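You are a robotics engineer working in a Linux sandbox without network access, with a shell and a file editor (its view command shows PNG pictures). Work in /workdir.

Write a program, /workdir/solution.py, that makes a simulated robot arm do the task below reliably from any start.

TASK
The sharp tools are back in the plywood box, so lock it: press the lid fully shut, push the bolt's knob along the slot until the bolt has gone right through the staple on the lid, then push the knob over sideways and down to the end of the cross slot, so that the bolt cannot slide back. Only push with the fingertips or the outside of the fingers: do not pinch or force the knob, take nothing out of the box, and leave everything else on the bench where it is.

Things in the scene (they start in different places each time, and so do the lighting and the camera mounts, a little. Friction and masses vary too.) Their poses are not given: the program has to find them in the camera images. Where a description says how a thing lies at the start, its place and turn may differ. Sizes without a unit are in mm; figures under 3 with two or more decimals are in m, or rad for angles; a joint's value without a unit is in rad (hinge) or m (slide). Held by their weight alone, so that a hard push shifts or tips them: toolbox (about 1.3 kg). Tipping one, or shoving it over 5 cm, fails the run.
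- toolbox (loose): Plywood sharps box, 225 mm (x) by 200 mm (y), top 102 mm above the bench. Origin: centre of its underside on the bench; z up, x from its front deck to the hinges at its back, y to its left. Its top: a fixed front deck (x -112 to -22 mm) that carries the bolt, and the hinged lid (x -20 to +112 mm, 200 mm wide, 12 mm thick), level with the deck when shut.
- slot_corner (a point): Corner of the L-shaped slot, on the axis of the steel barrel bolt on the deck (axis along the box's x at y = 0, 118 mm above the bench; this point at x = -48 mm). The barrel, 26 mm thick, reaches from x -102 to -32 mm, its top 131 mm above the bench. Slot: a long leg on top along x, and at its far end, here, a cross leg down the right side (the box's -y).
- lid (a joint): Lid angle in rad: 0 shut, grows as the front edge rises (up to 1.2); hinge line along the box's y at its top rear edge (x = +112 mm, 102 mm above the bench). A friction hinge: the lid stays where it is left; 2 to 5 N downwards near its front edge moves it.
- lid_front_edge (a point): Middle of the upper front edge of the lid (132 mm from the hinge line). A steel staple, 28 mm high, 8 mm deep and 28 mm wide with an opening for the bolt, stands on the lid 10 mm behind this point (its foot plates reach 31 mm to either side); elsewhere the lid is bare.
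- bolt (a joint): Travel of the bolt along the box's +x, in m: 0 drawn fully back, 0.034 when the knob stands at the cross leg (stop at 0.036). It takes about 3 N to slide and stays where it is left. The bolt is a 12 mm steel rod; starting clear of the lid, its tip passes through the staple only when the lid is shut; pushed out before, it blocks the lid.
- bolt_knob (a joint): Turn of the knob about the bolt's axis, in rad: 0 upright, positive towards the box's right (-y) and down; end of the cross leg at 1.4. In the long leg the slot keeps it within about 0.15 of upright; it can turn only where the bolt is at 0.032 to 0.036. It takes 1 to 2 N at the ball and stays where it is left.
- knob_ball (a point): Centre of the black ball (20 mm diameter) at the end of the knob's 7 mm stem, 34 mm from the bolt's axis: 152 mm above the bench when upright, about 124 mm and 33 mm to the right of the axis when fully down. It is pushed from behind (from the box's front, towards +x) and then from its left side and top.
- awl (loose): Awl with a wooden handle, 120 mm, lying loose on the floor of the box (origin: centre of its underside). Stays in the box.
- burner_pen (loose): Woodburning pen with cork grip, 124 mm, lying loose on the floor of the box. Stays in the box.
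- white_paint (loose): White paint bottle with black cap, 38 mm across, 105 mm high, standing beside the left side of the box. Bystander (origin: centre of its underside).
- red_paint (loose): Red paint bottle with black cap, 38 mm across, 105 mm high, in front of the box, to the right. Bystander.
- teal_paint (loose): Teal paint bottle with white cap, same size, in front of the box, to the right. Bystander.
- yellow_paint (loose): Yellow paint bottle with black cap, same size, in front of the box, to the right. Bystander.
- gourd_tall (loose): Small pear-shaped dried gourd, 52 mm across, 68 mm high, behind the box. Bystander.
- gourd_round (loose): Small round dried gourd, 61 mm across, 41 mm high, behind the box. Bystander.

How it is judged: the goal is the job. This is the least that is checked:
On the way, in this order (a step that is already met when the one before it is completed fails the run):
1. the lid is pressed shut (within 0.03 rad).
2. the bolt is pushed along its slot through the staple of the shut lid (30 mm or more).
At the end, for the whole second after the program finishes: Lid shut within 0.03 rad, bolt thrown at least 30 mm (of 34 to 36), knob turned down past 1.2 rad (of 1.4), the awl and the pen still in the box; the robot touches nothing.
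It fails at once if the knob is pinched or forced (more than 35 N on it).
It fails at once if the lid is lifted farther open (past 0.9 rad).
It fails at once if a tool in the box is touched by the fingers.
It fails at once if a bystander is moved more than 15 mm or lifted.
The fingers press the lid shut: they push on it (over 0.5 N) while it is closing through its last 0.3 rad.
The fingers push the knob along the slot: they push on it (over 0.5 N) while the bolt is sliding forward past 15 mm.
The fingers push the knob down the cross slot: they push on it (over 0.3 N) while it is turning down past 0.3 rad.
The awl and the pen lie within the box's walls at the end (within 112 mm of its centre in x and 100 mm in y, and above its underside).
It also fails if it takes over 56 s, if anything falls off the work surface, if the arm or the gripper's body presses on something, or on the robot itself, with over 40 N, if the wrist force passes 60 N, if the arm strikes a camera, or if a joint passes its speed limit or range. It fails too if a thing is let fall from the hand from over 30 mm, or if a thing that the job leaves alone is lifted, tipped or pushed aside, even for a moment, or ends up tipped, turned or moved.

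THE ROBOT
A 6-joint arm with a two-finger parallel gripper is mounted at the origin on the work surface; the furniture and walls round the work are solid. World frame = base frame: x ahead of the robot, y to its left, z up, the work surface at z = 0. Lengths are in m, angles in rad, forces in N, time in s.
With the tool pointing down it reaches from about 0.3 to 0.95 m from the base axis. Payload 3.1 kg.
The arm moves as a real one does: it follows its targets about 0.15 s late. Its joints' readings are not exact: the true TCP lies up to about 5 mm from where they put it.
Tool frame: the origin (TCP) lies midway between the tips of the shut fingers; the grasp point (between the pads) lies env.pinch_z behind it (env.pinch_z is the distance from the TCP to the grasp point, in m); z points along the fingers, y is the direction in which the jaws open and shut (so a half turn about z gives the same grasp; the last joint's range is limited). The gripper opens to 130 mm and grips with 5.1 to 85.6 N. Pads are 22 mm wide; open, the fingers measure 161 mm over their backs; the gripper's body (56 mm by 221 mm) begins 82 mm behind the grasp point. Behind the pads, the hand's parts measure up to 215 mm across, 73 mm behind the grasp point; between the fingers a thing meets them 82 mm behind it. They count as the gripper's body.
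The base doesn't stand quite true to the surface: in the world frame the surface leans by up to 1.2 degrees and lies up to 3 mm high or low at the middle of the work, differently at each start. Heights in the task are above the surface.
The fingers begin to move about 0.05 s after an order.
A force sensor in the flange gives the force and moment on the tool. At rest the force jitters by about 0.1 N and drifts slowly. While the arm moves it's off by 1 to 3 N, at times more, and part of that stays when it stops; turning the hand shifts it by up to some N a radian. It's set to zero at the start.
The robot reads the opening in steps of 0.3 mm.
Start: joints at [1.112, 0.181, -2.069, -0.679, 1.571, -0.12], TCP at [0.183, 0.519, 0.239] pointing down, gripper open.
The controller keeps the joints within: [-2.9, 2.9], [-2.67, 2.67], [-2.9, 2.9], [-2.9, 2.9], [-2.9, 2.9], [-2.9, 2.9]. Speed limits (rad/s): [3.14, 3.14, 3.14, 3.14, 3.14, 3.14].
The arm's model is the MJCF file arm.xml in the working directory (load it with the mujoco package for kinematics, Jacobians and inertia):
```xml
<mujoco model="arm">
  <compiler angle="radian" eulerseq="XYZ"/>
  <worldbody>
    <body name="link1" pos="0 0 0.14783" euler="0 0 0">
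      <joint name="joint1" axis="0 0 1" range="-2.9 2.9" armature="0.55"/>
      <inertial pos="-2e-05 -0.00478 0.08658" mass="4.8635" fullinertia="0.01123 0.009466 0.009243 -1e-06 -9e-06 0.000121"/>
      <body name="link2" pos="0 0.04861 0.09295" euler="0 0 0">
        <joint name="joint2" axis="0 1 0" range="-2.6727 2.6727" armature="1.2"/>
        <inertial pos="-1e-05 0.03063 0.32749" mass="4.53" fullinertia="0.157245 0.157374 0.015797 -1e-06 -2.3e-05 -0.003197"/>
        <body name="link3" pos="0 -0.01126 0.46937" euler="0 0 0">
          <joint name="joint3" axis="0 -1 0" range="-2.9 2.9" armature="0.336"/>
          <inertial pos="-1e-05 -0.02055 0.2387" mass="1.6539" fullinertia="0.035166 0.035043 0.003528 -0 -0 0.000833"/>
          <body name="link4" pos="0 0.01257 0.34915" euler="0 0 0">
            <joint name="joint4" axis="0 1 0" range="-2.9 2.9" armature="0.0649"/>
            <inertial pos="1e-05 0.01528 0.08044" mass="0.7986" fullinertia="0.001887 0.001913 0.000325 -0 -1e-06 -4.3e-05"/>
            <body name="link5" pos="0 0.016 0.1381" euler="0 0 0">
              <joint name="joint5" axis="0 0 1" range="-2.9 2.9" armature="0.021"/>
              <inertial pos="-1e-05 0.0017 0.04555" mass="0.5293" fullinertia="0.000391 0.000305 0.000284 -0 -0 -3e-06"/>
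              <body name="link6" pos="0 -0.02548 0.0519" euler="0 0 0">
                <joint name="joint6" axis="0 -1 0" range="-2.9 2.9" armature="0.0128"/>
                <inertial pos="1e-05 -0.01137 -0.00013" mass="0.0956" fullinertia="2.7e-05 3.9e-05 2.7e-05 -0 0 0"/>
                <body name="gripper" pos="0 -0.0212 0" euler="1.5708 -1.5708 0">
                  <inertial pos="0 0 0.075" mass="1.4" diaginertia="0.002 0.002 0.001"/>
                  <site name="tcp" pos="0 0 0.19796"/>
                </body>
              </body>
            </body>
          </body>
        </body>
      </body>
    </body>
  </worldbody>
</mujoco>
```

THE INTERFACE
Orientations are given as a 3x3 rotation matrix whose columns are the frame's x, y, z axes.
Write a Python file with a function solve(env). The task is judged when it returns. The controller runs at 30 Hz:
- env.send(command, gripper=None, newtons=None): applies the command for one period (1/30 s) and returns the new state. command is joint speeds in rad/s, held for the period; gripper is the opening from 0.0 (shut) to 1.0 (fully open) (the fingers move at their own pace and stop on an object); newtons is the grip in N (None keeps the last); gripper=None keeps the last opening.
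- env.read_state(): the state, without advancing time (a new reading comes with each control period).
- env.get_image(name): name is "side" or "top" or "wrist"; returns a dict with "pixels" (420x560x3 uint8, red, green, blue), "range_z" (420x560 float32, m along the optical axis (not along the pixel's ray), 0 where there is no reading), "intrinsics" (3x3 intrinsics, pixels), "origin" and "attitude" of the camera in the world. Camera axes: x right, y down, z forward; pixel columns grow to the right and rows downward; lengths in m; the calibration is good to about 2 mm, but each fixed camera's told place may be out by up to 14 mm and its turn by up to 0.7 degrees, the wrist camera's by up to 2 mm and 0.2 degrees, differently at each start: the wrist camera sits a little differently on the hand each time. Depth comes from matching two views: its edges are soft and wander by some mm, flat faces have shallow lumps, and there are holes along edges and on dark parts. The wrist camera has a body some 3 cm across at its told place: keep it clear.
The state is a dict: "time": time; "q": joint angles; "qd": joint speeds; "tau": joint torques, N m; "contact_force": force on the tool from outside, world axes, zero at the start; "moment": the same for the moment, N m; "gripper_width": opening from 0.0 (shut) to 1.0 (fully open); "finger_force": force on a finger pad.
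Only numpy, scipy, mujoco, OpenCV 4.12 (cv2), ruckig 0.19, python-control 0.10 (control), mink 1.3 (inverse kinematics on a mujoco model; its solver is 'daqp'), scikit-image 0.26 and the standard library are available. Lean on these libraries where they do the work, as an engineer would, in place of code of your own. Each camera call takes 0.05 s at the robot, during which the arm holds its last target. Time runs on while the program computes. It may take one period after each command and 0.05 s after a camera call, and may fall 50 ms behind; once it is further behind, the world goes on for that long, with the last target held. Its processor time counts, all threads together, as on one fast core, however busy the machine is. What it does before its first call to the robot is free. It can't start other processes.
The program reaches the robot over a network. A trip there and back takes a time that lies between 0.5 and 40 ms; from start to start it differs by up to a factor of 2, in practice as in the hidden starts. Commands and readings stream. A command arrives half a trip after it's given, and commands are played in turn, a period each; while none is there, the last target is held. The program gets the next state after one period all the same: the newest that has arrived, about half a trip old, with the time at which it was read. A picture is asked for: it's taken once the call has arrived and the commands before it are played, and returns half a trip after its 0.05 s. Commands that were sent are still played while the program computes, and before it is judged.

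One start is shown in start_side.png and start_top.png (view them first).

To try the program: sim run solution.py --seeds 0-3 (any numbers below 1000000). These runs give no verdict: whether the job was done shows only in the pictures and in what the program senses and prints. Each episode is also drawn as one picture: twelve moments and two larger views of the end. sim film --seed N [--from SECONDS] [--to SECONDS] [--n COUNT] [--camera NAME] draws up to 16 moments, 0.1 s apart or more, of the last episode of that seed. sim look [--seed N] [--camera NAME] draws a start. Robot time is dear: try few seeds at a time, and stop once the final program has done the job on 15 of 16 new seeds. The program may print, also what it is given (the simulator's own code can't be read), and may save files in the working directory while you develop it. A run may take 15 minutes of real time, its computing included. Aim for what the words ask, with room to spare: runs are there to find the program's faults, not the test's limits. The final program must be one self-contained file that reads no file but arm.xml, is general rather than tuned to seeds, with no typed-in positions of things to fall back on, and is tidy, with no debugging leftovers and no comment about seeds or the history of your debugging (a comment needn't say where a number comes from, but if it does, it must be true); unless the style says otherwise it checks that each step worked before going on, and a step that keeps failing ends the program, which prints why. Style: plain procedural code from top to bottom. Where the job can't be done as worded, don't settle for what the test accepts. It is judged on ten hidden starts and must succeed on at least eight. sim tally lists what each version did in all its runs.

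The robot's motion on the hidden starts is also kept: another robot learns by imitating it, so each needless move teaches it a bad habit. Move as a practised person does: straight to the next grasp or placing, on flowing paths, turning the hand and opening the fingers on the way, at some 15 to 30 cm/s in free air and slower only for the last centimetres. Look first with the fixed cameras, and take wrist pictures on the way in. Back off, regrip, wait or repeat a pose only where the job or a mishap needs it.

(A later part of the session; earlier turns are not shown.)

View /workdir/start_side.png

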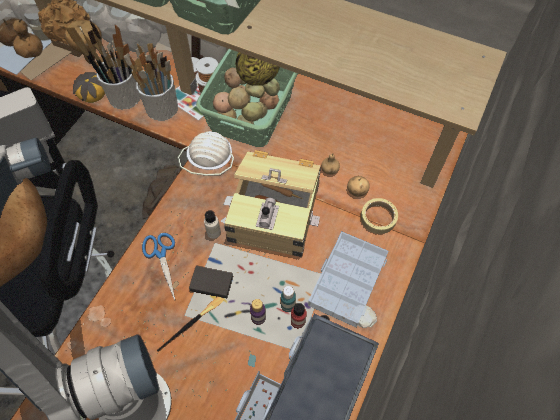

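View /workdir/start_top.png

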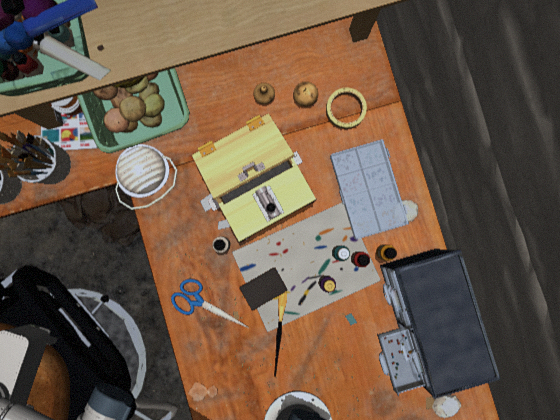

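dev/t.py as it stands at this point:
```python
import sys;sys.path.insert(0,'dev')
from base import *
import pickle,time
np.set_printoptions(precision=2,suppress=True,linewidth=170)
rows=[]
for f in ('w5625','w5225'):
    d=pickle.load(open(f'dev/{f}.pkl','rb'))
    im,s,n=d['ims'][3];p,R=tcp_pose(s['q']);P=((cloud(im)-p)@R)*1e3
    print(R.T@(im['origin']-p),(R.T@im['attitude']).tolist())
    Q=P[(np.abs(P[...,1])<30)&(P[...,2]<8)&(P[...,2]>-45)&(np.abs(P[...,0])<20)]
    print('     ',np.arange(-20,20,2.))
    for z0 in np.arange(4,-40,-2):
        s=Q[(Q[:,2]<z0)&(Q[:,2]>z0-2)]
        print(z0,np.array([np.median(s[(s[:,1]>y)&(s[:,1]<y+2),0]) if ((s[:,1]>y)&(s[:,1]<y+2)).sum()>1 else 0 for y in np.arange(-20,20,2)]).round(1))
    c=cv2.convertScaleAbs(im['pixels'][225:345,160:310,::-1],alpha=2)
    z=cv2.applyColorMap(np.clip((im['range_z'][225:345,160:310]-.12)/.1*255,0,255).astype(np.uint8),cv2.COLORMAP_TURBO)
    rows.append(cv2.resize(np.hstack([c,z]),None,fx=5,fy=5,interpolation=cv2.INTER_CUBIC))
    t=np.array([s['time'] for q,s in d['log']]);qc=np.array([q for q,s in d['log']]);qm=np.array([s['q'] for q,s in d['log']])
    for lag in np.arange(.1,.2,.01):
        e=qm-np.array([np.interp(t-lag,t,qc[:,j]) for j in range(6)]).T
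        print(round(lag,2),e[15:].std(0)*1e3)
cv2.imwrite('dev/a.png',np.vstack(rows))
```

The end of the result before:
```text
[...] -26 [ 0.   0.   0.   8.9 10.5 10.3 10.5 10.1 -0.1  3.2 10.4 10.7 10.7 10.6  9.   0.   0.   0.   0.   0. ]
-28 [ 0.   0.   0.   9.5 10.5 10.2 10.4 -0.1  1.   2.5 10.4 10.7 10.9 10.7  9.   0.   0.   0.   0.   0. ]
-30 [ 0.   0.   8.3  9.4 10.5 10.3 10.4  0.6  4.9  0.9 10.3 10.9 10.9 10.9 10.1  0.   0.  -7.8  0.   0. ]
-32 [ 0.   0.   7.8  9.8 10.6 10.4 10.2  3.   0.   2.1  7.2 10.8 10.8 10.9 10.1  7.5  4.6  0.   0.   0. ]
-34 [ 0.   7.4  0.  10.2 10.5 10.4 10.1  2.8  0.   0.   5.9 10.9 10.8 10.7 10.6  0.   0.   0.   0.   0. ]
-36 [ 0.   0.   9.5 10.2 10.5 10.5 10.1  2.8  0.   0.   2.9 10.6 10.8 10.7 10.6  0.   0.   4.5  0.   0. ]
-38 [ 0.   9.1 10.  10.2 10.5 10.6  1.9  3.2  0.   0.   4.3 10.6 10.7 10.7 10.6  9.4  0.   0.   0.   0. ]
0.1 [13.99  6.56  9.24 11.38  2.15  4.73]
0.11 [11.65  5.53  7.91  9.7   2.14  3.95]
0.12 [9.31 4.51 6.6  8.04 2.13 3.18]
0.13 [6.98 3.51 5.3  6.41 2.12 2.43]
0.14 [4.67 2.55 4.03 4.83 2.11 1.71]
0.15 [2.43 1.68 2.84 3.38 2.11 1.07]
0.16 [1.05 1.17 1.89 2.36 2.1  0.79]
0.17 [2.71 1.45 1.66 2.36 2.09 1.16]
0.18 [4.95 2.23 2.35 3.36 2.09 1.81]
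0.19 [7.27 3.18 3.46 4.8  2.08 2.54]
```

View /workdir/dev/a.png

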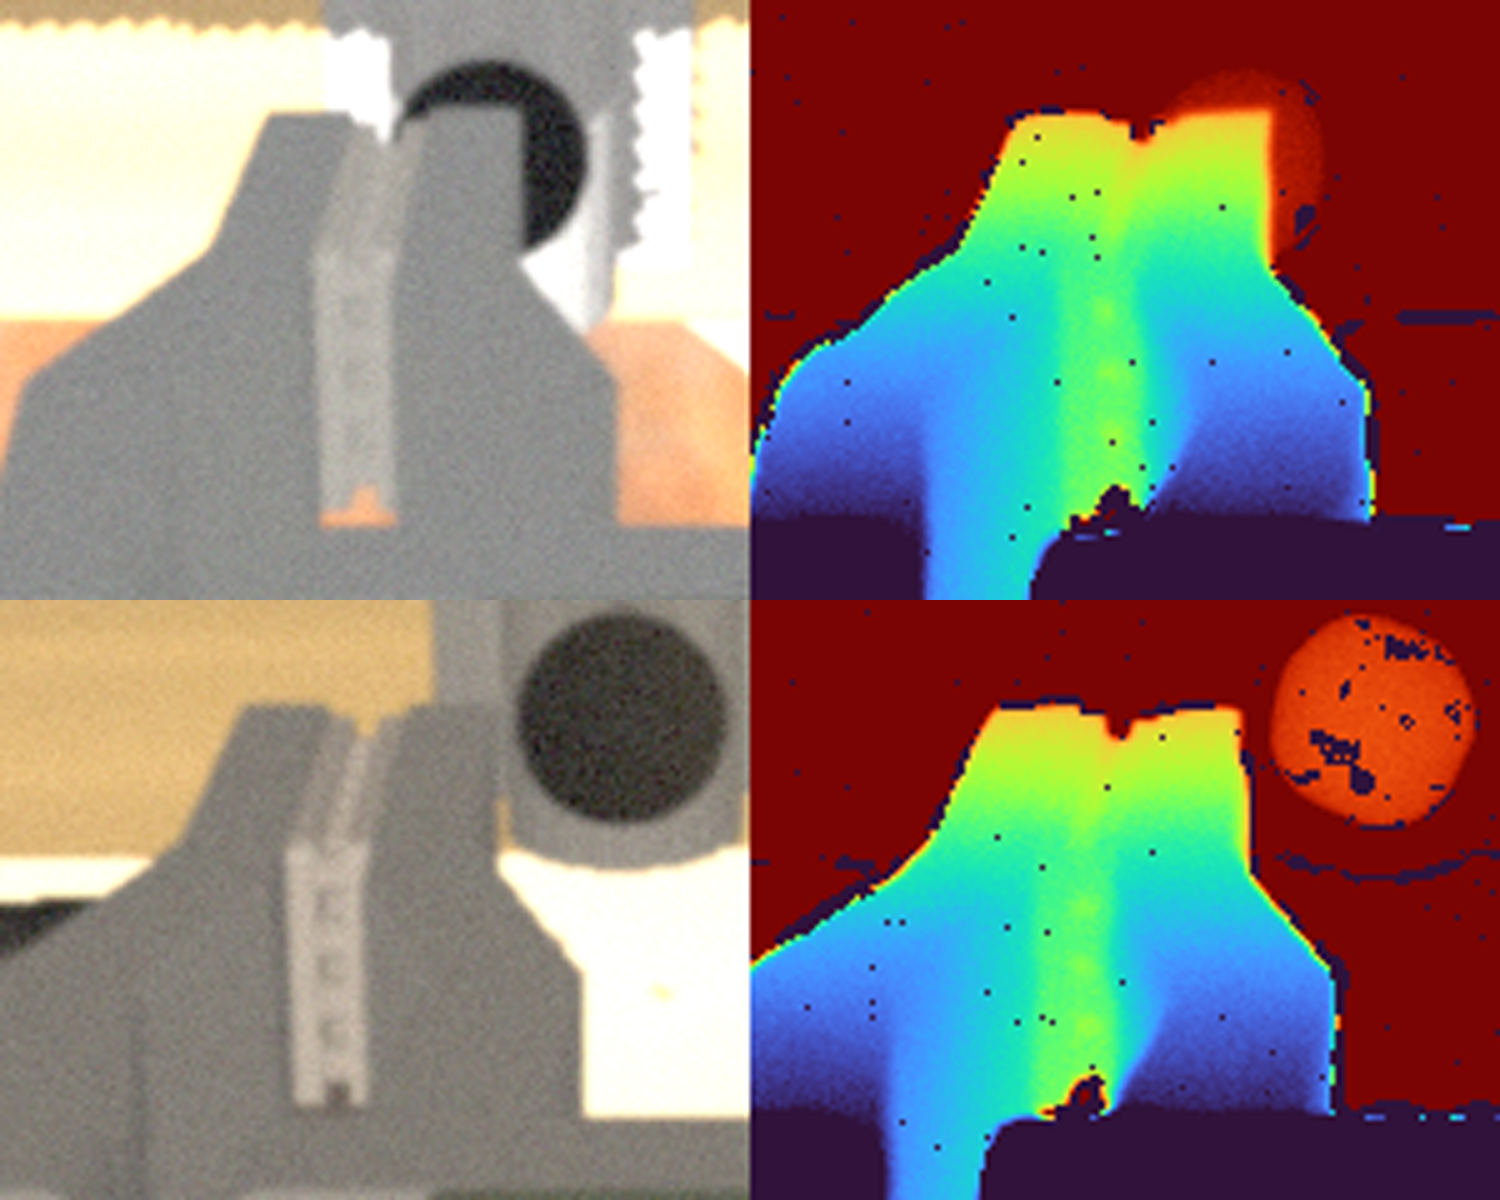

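```bash
cd /workdir; cat > solution.py <<'E'
"""Lock the sharps box with the shut fingertips: lid down, bolt home, knob over.

Paths are laid out in the box's frame (x to the hinges, y to its left, z up), in metres.
The hand points down with its x axis along the box's x, so the wrist camera looks at the
work from the side of the hinges.
"""
import cv2
import mujoco
import numpy as np
from scipy.interpolate import CubicSpline
from scipy.ndimage import map_coordinates
from scipy.spatial.transform import Rotation

# The box.
HALF_LENGTH, HALF_WIDTH, TOP = 0.1125, 0.100, 0.102
DECK_REAR = -0.022
HINGE_X, LID_LENGTH = 0.112, 0.132
AXIS_Z, KNOB_ARM, BALL_RADIUS = 0.118, 0.034, 0.010
KNOB_BACK_X, BOLT_STOP, KNOB_STOP = -0.082, 0.036, 1.4

# The robot.
DT, LAG = 1 / 30, 0.155
TIP_HALF_X, TIP_HALF_Y = 0.0105, 0.0105
FREE_SPEED, NEAR_SPEED, CREEP_SPEED, ACCELERATION = 0.28, 0.15, 0.008, 0.6
TRIM_RATE = 2.0
FORCE_LIMIT = 22.0

# The job.
PRESS_RADIUS, PRESS_Y = 0.115, 0.055
PUSH_Z = 0.144
LID_SHUT, BOLT_HOME, KNOB_DOWN = 0.015, 0.0325, 1.28
TRIES = 3

cv2.setNumThreads(1)
MODEL = mujoco.MjModel.from_xml_path("arm.xml")
DATA = mujoco.MjData(MODEL)


class Failure(Exception):
    """The job cannot go on; the message says why."""


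# ---------------------------------------------------------------- frames and kinematics

def to_world(frame, points):
    return np.asarray(points) @ frame[1].T + frame[0]


def to_frame(frame, points):
    return (points - frame[0]) @ frame[1]


def frame_on_plane(plane, xy, yaw):
    """The frame (origin, axes) that stands on the plane z = plane . (x, y, 1)."""
    z = np.array([-plane[0], -plane[1], 1.0])
    y = np.cross(z, [np.cos(yaw), np.sin(yaw), 0.0])
    axes = np.column_stack([np.cross(y, z), y, z])
    return np.r_[xy, plane @ np.r_[xy, 1.0]], axes / np.linalg.norm(axes, axis=0)


def tool_frame(q):
    DATA.qpos[:] = q
    mujoco.mj_kinematics(MODEL, DATA)
    return DATA.site_xpos[0].copy(), DATA.site_xmat[0].reshape(3, 3).copy()


def joints_for(position, attitude, q):
    """Inverse kinematics for a pose close to that of q."""
    jacobian = np.zeros((6, 6))
    for _ in range(3):
        p, r = tool_frame(q)
        mujoco.mj_comPos(MODEL, DATA)
        mujoco.mj_jacSite(MODEL, DATA, jacobian[:3], jacobian[3:], 0)
        error = np.r_[position - p, Rotation.from_matrix(attitude @ r.T).as_rotvec()]
        q = q + np.linalg.solve(jacobian, error)
    return q


# ---------------------------------------------------------------- seeing

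def point_cloud(image):
    """The world point of each pixel, NaN where there is no reading."""
    k, depth = image["intrinsics"], image["range_z"]
    v, u = np.indices(depth.shape)
    z = np.where(depth > 0, depth, np.nan)
    points = np.dstack([(u - k[0, 2]) / k[0, 0] * z, (v - k[1, 2]) / k[1, 1] * z, z])
    return to_world((image["origin"], image["attitude"]), points)


def within(values, low, high):
    return (values > low) & (values < high)


def robust_fit(a, b, tolerances, what):
    """Least squares for a x = b, refitted to the rows within each tolerance in turn."""
    keep = np.ones(len(b), bool)
    for tolerance in tolerances:
        if keep.sum() < 20:
            raise Failure(f"cannot make out {what}")
        x = np.linalg.lstsq(a[keep], b[keep], rcond=None)[0]
        keep = np.abs(a @ x - b) < tolerance
    return x


def fit_plane(points, what):
    a = np.column_stack([points[:, :2], np.ones(len(points))])
    return robust_fit(a, points[:, 2], (0.02, 0.01, 0.005, 0.004, 0.004), what)


def find_box(image):
    """Rough box frame from a fixed camera: match a level deck and a raised lid to the heights."""
    cell, cells, corner, half = 0.006, 150, np.array([0.05, -0.45]), 29
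    points = point_cloud(image).reshape(-1, 3)
    bench = fit_plane(points[np.abs(points[:, 2]) < 0.04][::16], "the bench")
    points = points[within(points[:, :2] - corner, 0, cell * cells).all(axis=1)]
    height = points[:, 2] - points[:, :2] @ bench[:2] - bench[2]
    i, j = ((points[:, :2] - corner) / cell).astype(int).T
    layers = np.zeros((cells, cells, 3), np.float32)
    kinds = np.abs(height - TOP) < 0.009, within(height, TOP + 0.009, TOP + LID_LENGTH), height > 0.07
    for layer, kind in enumerate(kinds):
        layers[i[kind], j[kind], layer] = 1

    grid = (np.indices((2 * half + 1, 2 * half + 1)) - half) * cell
    matches = []
    for yaw in np.radians(np.arange(-90, 91, 4)):
        x = grid[0] * np.cos(yaw) + grid[1] * np.sin(yaw)
        y = np.abs(grid[1] * np.cos(yaw) - grid[0] * np.sin(yaw))
        deck = within(x, -HALF_LENGTH, DECK_REAR) & within(y, 0.015, HALF_WIDTH)
        lid = within(x, 0.02, 0.08) & (y < HALF_WIDTH)
        rim = within(np.maximum(np.abs(x) - HALF_LENGTH, y - HALF_WIDTH), 0, 0.02)
        template = np.dstack([deck, lid, -1.0 * rim]) / (deck.sum() + lid.sum())
        scores = cv2.matchTemplate(layers, template.astype(np.float32), cv2.TM_CCORR)
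        _, score, _, (column, row) = cv2.minMaxLoc(scores)
        matches.append((score, row, column, yaw))
    score, row, column, yaw = max(matches)
    if score < 0.55:
        return None
    return frame_on_plane(bench, corner + (np.array([row, column]) + half + 0.5) * cell, yaw)


def camera_error(points, tool):
    """How far the wrist camera misplaces things across the hand, judged by the shut fingertips."""
    p = to_frame(tool, points[::1].reshape(-1, 3))
    tips = p[within(p[:, 2], -0.021, -0.006) & within(p[:, 0], 0.004, 0.018) & (np.abs(p[:, 1]) < 0.02)]
    if len(tips) < 100:
        raise Failure("cannot see the fingertips")
    return np.array([np.percentile(tips[:, 0], 70) - TIP_HALF_X, np.percentile(tips[:, 1], [5, 95]).mean(), 0.0])


def deck_edge(image, heights, box, starts, direction):
    """Walk over the deck from each start and return the points (x, y) where it drops away."""
    steps = np.arange(0, 0.08, 0.0005)
    xy = starts[:, None] + steps[:, None] * np.array(direction)
    world = to_world(box, np.dstack([xy, np.full(xy.shape[:2], TOP)]))
    pixels = to_frame((image["origin"], image["attitude"]), world) @ image["intrinsics"].T
    rows, columns = pixels[..., 1] / pixels[..., 2], pixels[..., 0] / pixels[..., 2]
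    edge = []
    for line, rise in zip(xy, map_coordinates(heights, [rows, columns], order=0, cval=1.0) - TOP):
        end = np.argmax(np.abs(rise) > 0.008)
        seen = np.flatnonzero(np.isfinite(rise[:end]))
        if len(seen) > 4 and rise[end] < 0 and end - seen[-1] < 10:
            edge.append((line[seen[-1]] + line[end]) / 2)
    return np.reshape(edge, (-1, 2))


def refine_box(image, points, box):
    """The box frame fitted to the deck's face and its front and side edges in a wrist picture."""
    p = to_frame(box, points[::3, ::3].reshape(-1, 3))
    deck = p[within(p[:, 0], -0.1, -0.035) & within(np.abs(p[:, 1]), 0.03, 0.09) & (np.abs(p[:, 2] - TOP) < 0.03)]
    deck = deck[np.abs(deck[:, 2] - np.median(deck[:, 2])) < 0.004]
    origin, axes = frame_on_plane(fit_plane(deck, "the deck"), np.zeros(2), 0.0)
    box = to_world(box, origin - TOP * axes[:, 2]), box[1] @ axes
    heights = to_frame(box, points)[..., 2]

    across, along = np.arange(-0.09, 0.09, 0.002), np.arange(-0.105, -0.028, 0.002)
    front = deck_edge(image, heights, box, np.c_[np.full(len(across), -0.07), across], (-1, 0))
    left = deck_edge(image, heights, box, np.c_[along, np.full(len(along), 0.06)], (0, 1))
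    right = deck_edge(image, heights, box, np.c_[along, np.full(len(along), -0.06)], (0, -1))
    if min(len(front), len(left), len(right)) < 6:
        raise Failure("cannot make out the deck's edges")
    # The unknowns: shift in x and y, turn, and how much the depth picture fattens an edge.
    a = np.array([(1, 0, -y, -1) for y in front[:, 1]]
                 + [(0, 1, x, 1) for x in left[:, 0]] + [(0, 1, x, -1) for x in right[:, 0]])
    b = np.r_[front[:, 0] + HALF_LENGTH, left[:, 1] - HALF_WIDTH, right[:, 1] + HALF_WIDTH]
    dx, dy, turn, _ = robust_fit(a, b, (0.01, 0.004, 0.002, 0.002), "the deck's edges")
    return to_world(box, [dx, dy, 0.0]), box[1] @ Rotation.from_euler("z", turn).as_matrix()


def lid_angle(points, box):
    p = to_frame(box, points[::2, ::2].reshape(-1, 3))
    out, up = HINGE_X - p[:, 0], p[:, 2] - TOP
    angles = np.arctan2(up, out)
    on_lid = within(np.hypot(out, up), 0.06, LID_LENGTH - 0.002) & within(np.abs(p[:, 1]), 0.04, 0.085)
    on_lid &= within(angles, -0.04, 1.0)
    if on_lid.sum() < 50:
        raise Failure("cannot see the lid")
    return np.median(angles[on_lid])


def knob_state(image, points, box, tool):
    """The bolt's travel and the knob's turn, from the outline and the range of the ball."""
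    p, at_hand = to_frame(box, points), to_frame(tool, points)
    fingers = (at_hand[..., 2] < 0.004) & (at_hand[..., 0] < TIP_HALF_X + 0.003) & (np.abs(at_hand[..., 1]) < 0.014)
    ball = (within(np.hypot(p[..., 1], p[..., 2] - AXIS_Z), KNOB_ARM - 0.009, KNOB_ARM + 0.014)
            & within(p[..., 0], -0.1, -0.03) & (p[..., 2] > AXIS_Z) & ~fingers).astype(np.uint8)
    ball = cv2.morphologyEx(ball, cv2.MORPH_OPEN, np.ones((3, 3)))
    blobs = cv2.findContours(cv2.morphologyEx(ball, cv2.MORPH_CLOSE, np.ones((9, 9))),
                             cv2.RETR_EXTERNAL, cv2.CHAIN_APPROX_NONE)[0]
    if not blobs:
        raise Failure("cannot see the knob")
    outline = cv2.convexHull(max(blobs, key=cv2.contourArea))
    moments = cv2.moments(outline)
    ray = np.linalg.solve(image["intrinsics"], [moments["m10"], moments["m01"], moments["m00"]])
    ray = image["attitude"] @ ray / np.linalg.norm(ray)
    surface = points[(cv2.fillConvexPoly(np.zeros_like(ball), outline, 1) & ball) > 0] - image["origin"]
    distance = np.median(surface @ ray) + 0.7 * BALL_RADIUS
    x, y, z = to_frame(box, image["origin"] + distance * ray)
    return x - KNOB_BACK_X, np.arctan2(-y, z - AXIS_Z)


def wrist_view(env, arm):
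    """A wrist picture, its points and the tool frame it was taken from."""
    image = env.get_image("wrist")
    tool = tool_frame(env.read_state()["q"])
    if arm["camera_error"] is None:
        arm["camera_error"] = camera_error(point_cloud(image), tool)
    image = dict(image, origin=image["origin"] - tool[1] @ arm["camera_error"])
    return image, point_cloud(image), tool


# ---------------------------------------------------------------- moving

def step(env, arm, q):
    """Send the arm on to q, trimming away the servo's standing error."""
    state = arm["state"]
    due = [np.interp(state["time"] - LAG, arm["times"], joint) for joint in np.transpose(arm["targets"])]
    speeds = (q - arm["targets"][-1]) / DT + TRIM_RATE * (due - state["q"])
    arm["state"] = env.send(speeds, gripper=0.0, newtons=20.0)
    arm["times"] = arm["times"][-15:] + [arm["state"]["time"]]
    arm["targets"] = arm["targets"][-15:] + [q]
    arm["forces"] = arm["forces"][-7:] + [arm["state"]["contact_force"]]


def timed_path(points, speeds):
    """Points one period apart on a spline, and the share of the way gone at each."""
    knots = np.r_[0, np.cumsum(np.linalg.norm(np.diff(points, axis=0), axis=1))]
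    spline = CubicSpline(knots, points, bc_type="natural")
    s = np.linspace(0, knots[-1], 300)
    first, second = spline(s, 1), spline(s, 2)
    curvature = np.linalg.norm(np.cross(first, second), axis=1) / np.linalg.norm(first, axis=1) ** 3
    v = np.minimum(np.interp(s, knots, speeds), np.sqrt(ACCELERATION / (curvature + 1e-6)))
    v[0] = arm_start = CREEP_SPEED
    ds = np.linalg.norm(np.diff(spline(s), axis=0), axis=1)
    for i in range(len(ds)):
        v[i + 1] = min(v[i + 1], np.sqrt(v[i] ** 2 + 2 * ACCELERATION * ds[i]))
    for i in reversed(range(len(ds))):
        v[i] = min(v[i], np.sqrt(v[i + 1] ** 2 + 2 * ACCELERATION * ds[i]))
    t = np.r_[0, np.cumsum(2 * ds / (v[1:] + v[:-1]))]
    gone = np.interp(np.linspace(0, t[-1], int(np.ceil(t[-1] / DT)) + 1)[1:], t, s)
    return spline(gone), gone / knots[-1]


def move(env, arm, box, waypoints, stop=None):
    """Flow through waypoints (x, y, z, top speed) in the box's frame, squaring the hand to the box.

    stop(tip, force), both in the box's frame, may end the move early; returns whether it did.
    """
    waypoints = np.array(waypoints)
    position, attitude = tool_frame(arm["targets"][-1])
    turn = Rotation.from_matrix(box[1] @ np.diag([1.0, -1.0, -1.0]) @ attitude.T).as_rotvec()
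    path, shares = timed_path(np.vstack([position, to_world(box, waypoints[:, :3])]),
                              np.r_[waypoints[0, 3], waypoints[:, 3]])
    unloaded = np.mean(arm["forces"], axis=0)
    for point, share in zip(path, shares):
        turned = Rotation.from_rotvec(turn * share).as_matrix() @ attitude
        step(env, arm, joints_for(point, turned, arm["targets"][-1]))
        force = (np.mean(arm["forces"][-2:], axis=0) - unloaded) @ box[1]
        tip = to_frame(box, tool_frame(arm["state"]["q"])[0])
        LOG.append((arm["state"]["time"], to_frame(box, point), tip, force))
        if stop is not None and stop(tip, force):
            return True
    return False

LOG = []

# ---------------------------------------------------------------- the three pushes

def on_lid(angle):
    """Where the TCP is when the tips rest on the lid at this angle."""
    return HINGE_X - PRESS_RADIUS * np.cos(angle) + TIP_HALF_X, PRESS_Y, TOP + PRESS_RADIUS * np.sin(angle)


def press_lid(env, arm, box, angle):
    """Come over the lid's front edge and follow its arc down until it seats."""
    edge_x, edge_z = HINGE_X - LID_LENGTH * np.cos(angle), TOP + LID_LENGTH * np.sin(angle)
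    path = [(edge_x, PRESS_Y + 0.003, edge_z + 0.035, NEAR_SPEED), (*on_lid(angle + 0.08), 0.06)]
    path += [(*on_lid(a), 0.08) for a in np.arange(angle - 0.1, 0.15, -0.15)]
    path += [(*on_lid(0.06), 0.04), (*on_lid(0.015), CREEP_SPEED), (*on_lid(-0.04), CREEP_SPEED)]
    move(env, arm, box, path, lambda tip, force: tip[2] < TOP + 0.004 and force[2] > 9.0)


def go_behind_knob(env, arm, box):
    move(env, arm, box, [(-0.002, PRESS_Y, TOP + 0.018, NEAR_SPEED),
                         (-0.045, 0.05, PUSH_Z, NEAR_SPEED),
                         (-0.1, 0.033, PUSH_Z + 0.002, NEAR_SPEED),
                         (-0.114, 0.002, PUSH_Z, NEAR_SPEED)])


def push_bolt(env, arm, box, travel, turn):
    back = KNOB_BACK_X - BALL_RADIUS - TIP_HALF_X
    y = -KNOB_ARM * np.sin(turn)
    path = [(back + travel - 0.002, y, PUSH_Z, 0.03), (back + BOLT_STOP - 0.012, y / 2, PUSH_Z, 0.045),
            (back + BOLT_STOP - 0.003, y / 2, PUSH_Z, CREEP_SPEED), (back + BOLT_STOP + 0.002, y / 2, PUSH_Z, CREEP_SPEED)]
    move(env, arm, box, path, lambda tip, force: force[0] < -9.0)


def go_beside_knob(env, arm, box):
    x = KNOB_BACK_X + BOLT_STOP
    move(env, arm, box, [(x - 0.026, 0.005, PUSH_Z, 0.08), (x - 0.022, 0.024, PUSH_Z, 0.08),
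                         (x - 0.001, 0.029, PUSH_Z + 0.001, 0.08)])


def turn_knob(env, arm, box, travel):
    x = KNOB_BACK_X + travel
    path = [(x, 0.02, 0.145, 0.035), (x, 0.0, 0.145, 0.05), (x, -0.018, 0.1435, 0.045), (x, -0.0275, 0.139, 0.02),
            (x, -0.0295, 0.1355, CREEP_SPEED), (x, -0.030, 0.130, CREEP_SPEED)]
    move(env, arm, box, path, lambda tip, force: force[2] > 7.0)


def solve(env):
    box = find_box(env.get_image("top"))
    state = env.read_state()
    arm = {"state": state, "times": [state["time"]], "targets": [state["q"]],
           "forces": [state["contact_force"]], "camera_error": None}
    move(env, arm, box, [(-0.055, 0.075, 0.245, FREE_SPEED)])
    image, points, tool = wrist_view(env, arm)
    box = refine_box(image, points, box)
    angle = lid_angle(points, box)
    print(arm["camera_error"], box[0], angle, knob_state(image, points, box, tool))
    press_lid(env, arm, box, angle)
    go_behind_knob(env, arm, box)
    image, points, tool = wrist_view(env, arm)
    box = refine_box(image, points, box)
    travel, turn = knob_state(image, points, box, tool)
    print(box[0], lid_angle(points, box), travel, turn)
    push_bolt(env, arm, box, travel, turn)
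    go_beside_knob(env, arm, box)
    image, points, tool = wrist_view(env, arm)
    travel, turn = knob_state(image, points, box, tool)
    print(lid_angle(points, box), travel, turn)
    turn_knob(env, arm, box, travel)
    move(env, arm, box, [(-0.05, -0.03, 0.15, NEAR_SPEED), (-0.075, -0.02, 0.19, NEAR_SPEED)])
    image, points, tool = wrist_view(env, arm)
    box = refine_box(image, points, box)
    print(box[0], lid_angle(points, box), knob_state(image, points, box, tool))
E
cat > dev/t.py <<'E'
import sys;sys.path.insert(0,'.')
from solution import *
import pickle,time
np.set_printoptions(precision=2,suppress=True,linewidth=170)
for k in range(6):
    d=pickle.load(open(f'dev/cap{k}.pkl','rb'));t=time.time();b=find_box(d['top']);print(b[0]*1e3,time.time()-t)
for f in ('w5625','w5225'):
    d=pickle.load(open(f'dev/{f}.pkl','rb'))
    b0=find_box(d['top'])
    for im,s,n in d['ims']:
      try:
        t=time.time()
        tool=tool_frame(s['q']);P=point_cloud(im)
        ce=camera_error(P,tool)
        b=refine_box(im,P,b0)
        k=knob_state(im,P,b,tool)
        print(ce*1e3,b[0]*1e3,to_world(b,[-.05,0,.15])*1e3,np.degrees(Rotation.from_matrix(b[1]).as_euler('xyz')),round(k[0]*1e3,1),round(k[1],3),end=' ')
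        print(lid_angle(P,b),time.time()-t)
      except Failure as e: print(e)
E
OMP_NUM_THREADS=1 python3 dev/t.py
```

```text
[557.    93.     4.99] 0.12845921516418457
[521.   105.    -2.55] 0.11689138412475586
[527.    63.     5.29] 0.11613774299621582
[587.    63.     5.87] 0.11810302734375
[581.    69.    -6.62] 0.11613893508911133
[563.    75.   -11.21] 0.11659049987792969
[-0.9  -0.04  0.  ] [551.89  94.4    6.87] [507.27 115.53 157.08] [  0.78   0.26 -27.71] 8.9 0.009 0.7005183102431392 0.023037195205688477
[-0.52 -0.13  0.  ] [551.3   93.86   6.75] [507.03 115.32 157.02] [  0.8    0.33 -28.29] 9.2 -0.005 0.7024276919202006 0.0203402042388916
[-0.4  -0.04  0.  ] [551.62  92.55   6.77] [507.01 114.12 156.92] [  0.79   0.19 -28.21] 8.9 -0.017 cannot see the lid
[-0.4   0.07  0.  ] [551.57  92.45   6.63] [507.51 113.9  156.96] [  0.76   0.39 -28.27] 10.1 0.032 0.6992265985566748 0.019702911376953125
[-0.41  0.15  0.  ] [551.53  93.84   6.94] [506.39 115.03 156.98] [  0.76   0.07 -27.44] 9.6 -0.022 0.7045651457472347 0.0194242000579834
[-0.28 -2.35  0.  ] [528.76  90.2    3.8 ] [485.67  69.2  154.47] [ 0.24  0.79 25.24] 3.7 0.016 0.5322913114171808 0.019484519958496094
[ 0.14 -2.36  0.  ] [527.96  90.27   3.77] [484.98  69.01 154.43] [ 0.25  0.78 25.54] 4.2 0.014 0.5363595809803168 0.01966071128845215
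[-0.15 -1.94  0.  ] [528.51  89.45   3.36] [485.48  68.49 154.05] [ 0.18  0.82 25.39] 4.8 0.003 cannot see the lid
[-0.02 -1.99  0.  ] [528.78  89.63   3.46] [485.89  68.76 154.2 ] [ 0.19  0.88 25.35] 4.4 -0.0 0.5361314657050614 0.019539594650268555
[-0.04 -2.11  0.  ] [528.53  89.59   3.68] [485.4   68.64 154.35] [ 0.22  0.78 25.23] 4.6 0.001 0.5366535688052818 0.019771814346313477
```

```bash
cd /workdir; cat > dev/wrap.py <<'E'

import pickle as _pk
_solve=solve; _move=move; _M=[]
def move(env,arm,box,w,*a,**k):
    n=len(env.log); r=_move(env,arm,box,w,*a,**k); _M.append((n,len(env.log),box,r)); return r
class _Rec:
    def __init__(s,e): s.e=e; s.log=[]; s.ims=[]
    def read_state(s): return s.e.read_state()
    def send(s,c,**k):
        st=s.e.send(c,**k); s.log.append((np.array(c),st)); return st
    def get_image(s,n):
        im=s.e.get_image(n); s.ims.append((n,im,s.e.read_state(),len(s.log))); return im
def solve(env):
    r=_Rec(env)
    try: _solve(r)
    finally:
        tag=int(abs(r.ims[0][1]['origin'][0])*1e5)
        _pk.dump(dict(log=r.log,ims=r.ims,moves=_M),open(f'dev/r{tag}.pkl','wb')); print('rec',tag)
E
cat > dev/pl.py <<'E'
import sys;sys.path.insert(0,'.')
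from solution import *
import pickle
np.set_printoptions(precision=1,suppress=True,linewidth=170)
d=pickle.load(open(f'dev/r{sys.argv[1]}.pkl','rb'))
st=int(sys.argv[2]) if len(sys.argv)>2 else 2
for k,(a,b,box,r) in enumerate(d['moves']):
    print('move',k,r)
    if k==0: continue
    f0=np.mean([s['contact_force'] for c,s in d['log'][a-6:a]],0) if k==1 else f0
    for c,s in d['log'][a:b:st]:
        print(round(s['time'],2),to_frame(box,tool_frame(s['q'])[0])*1e3,(s['contact_force']-f0)@box[1])
ims=[im['pixels'][...,::-1] for n,im,s,i in d['ims'] if n=='wrist'][:4]
while len(ims)<4: ims.append(ims[0]*0)
cv2.imwrite('dev/a.png',np.vstack([np.hstack(ims[:2]),np.hstack(ims[2:])]))
E
cat solution.py dev/wrap.py > run.py; sim run run.py --seeds 0
```

```text
seed 0: stopped at 2.28 s: the program stopped with an error, or used up its computing time (2.28 s, 0.15 s of it while the program computed)
  peaks (forces smoothed over 0.04 s; joint_speed as a share of its limit): {'wrist_N': 0.93, 'joint_speed': 0.18}
  printed:
    Traceback (most recent call last):
      File "/workdir/run.py", line 370, in solve
        try: _solve(r)
             ~~~~~~^^^
      File "/workdir/run.py", line 336, in solve
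        image, points, tool = wrist_view(env, arm)
                              ~~~~~~~~~~^^^^^^^^^^
      File "/workdir/run.py", line 226, in wrist_view
        arm["camera_error"] = camera_error(point_cloud(image), tool)
                              ~~~~~~~~~~~~^^^^^^^^^^^^^^^^^^^^^^^^^^
      File "/workdir/run.py", line 146, in camera_error
        raise Failure("cannot see the fingertips")
    program.Failure: cannot see the fingertips
    rec 44858
seed 0 drawn, picture: /workdir/pics/film_9_0.png
1 run
```

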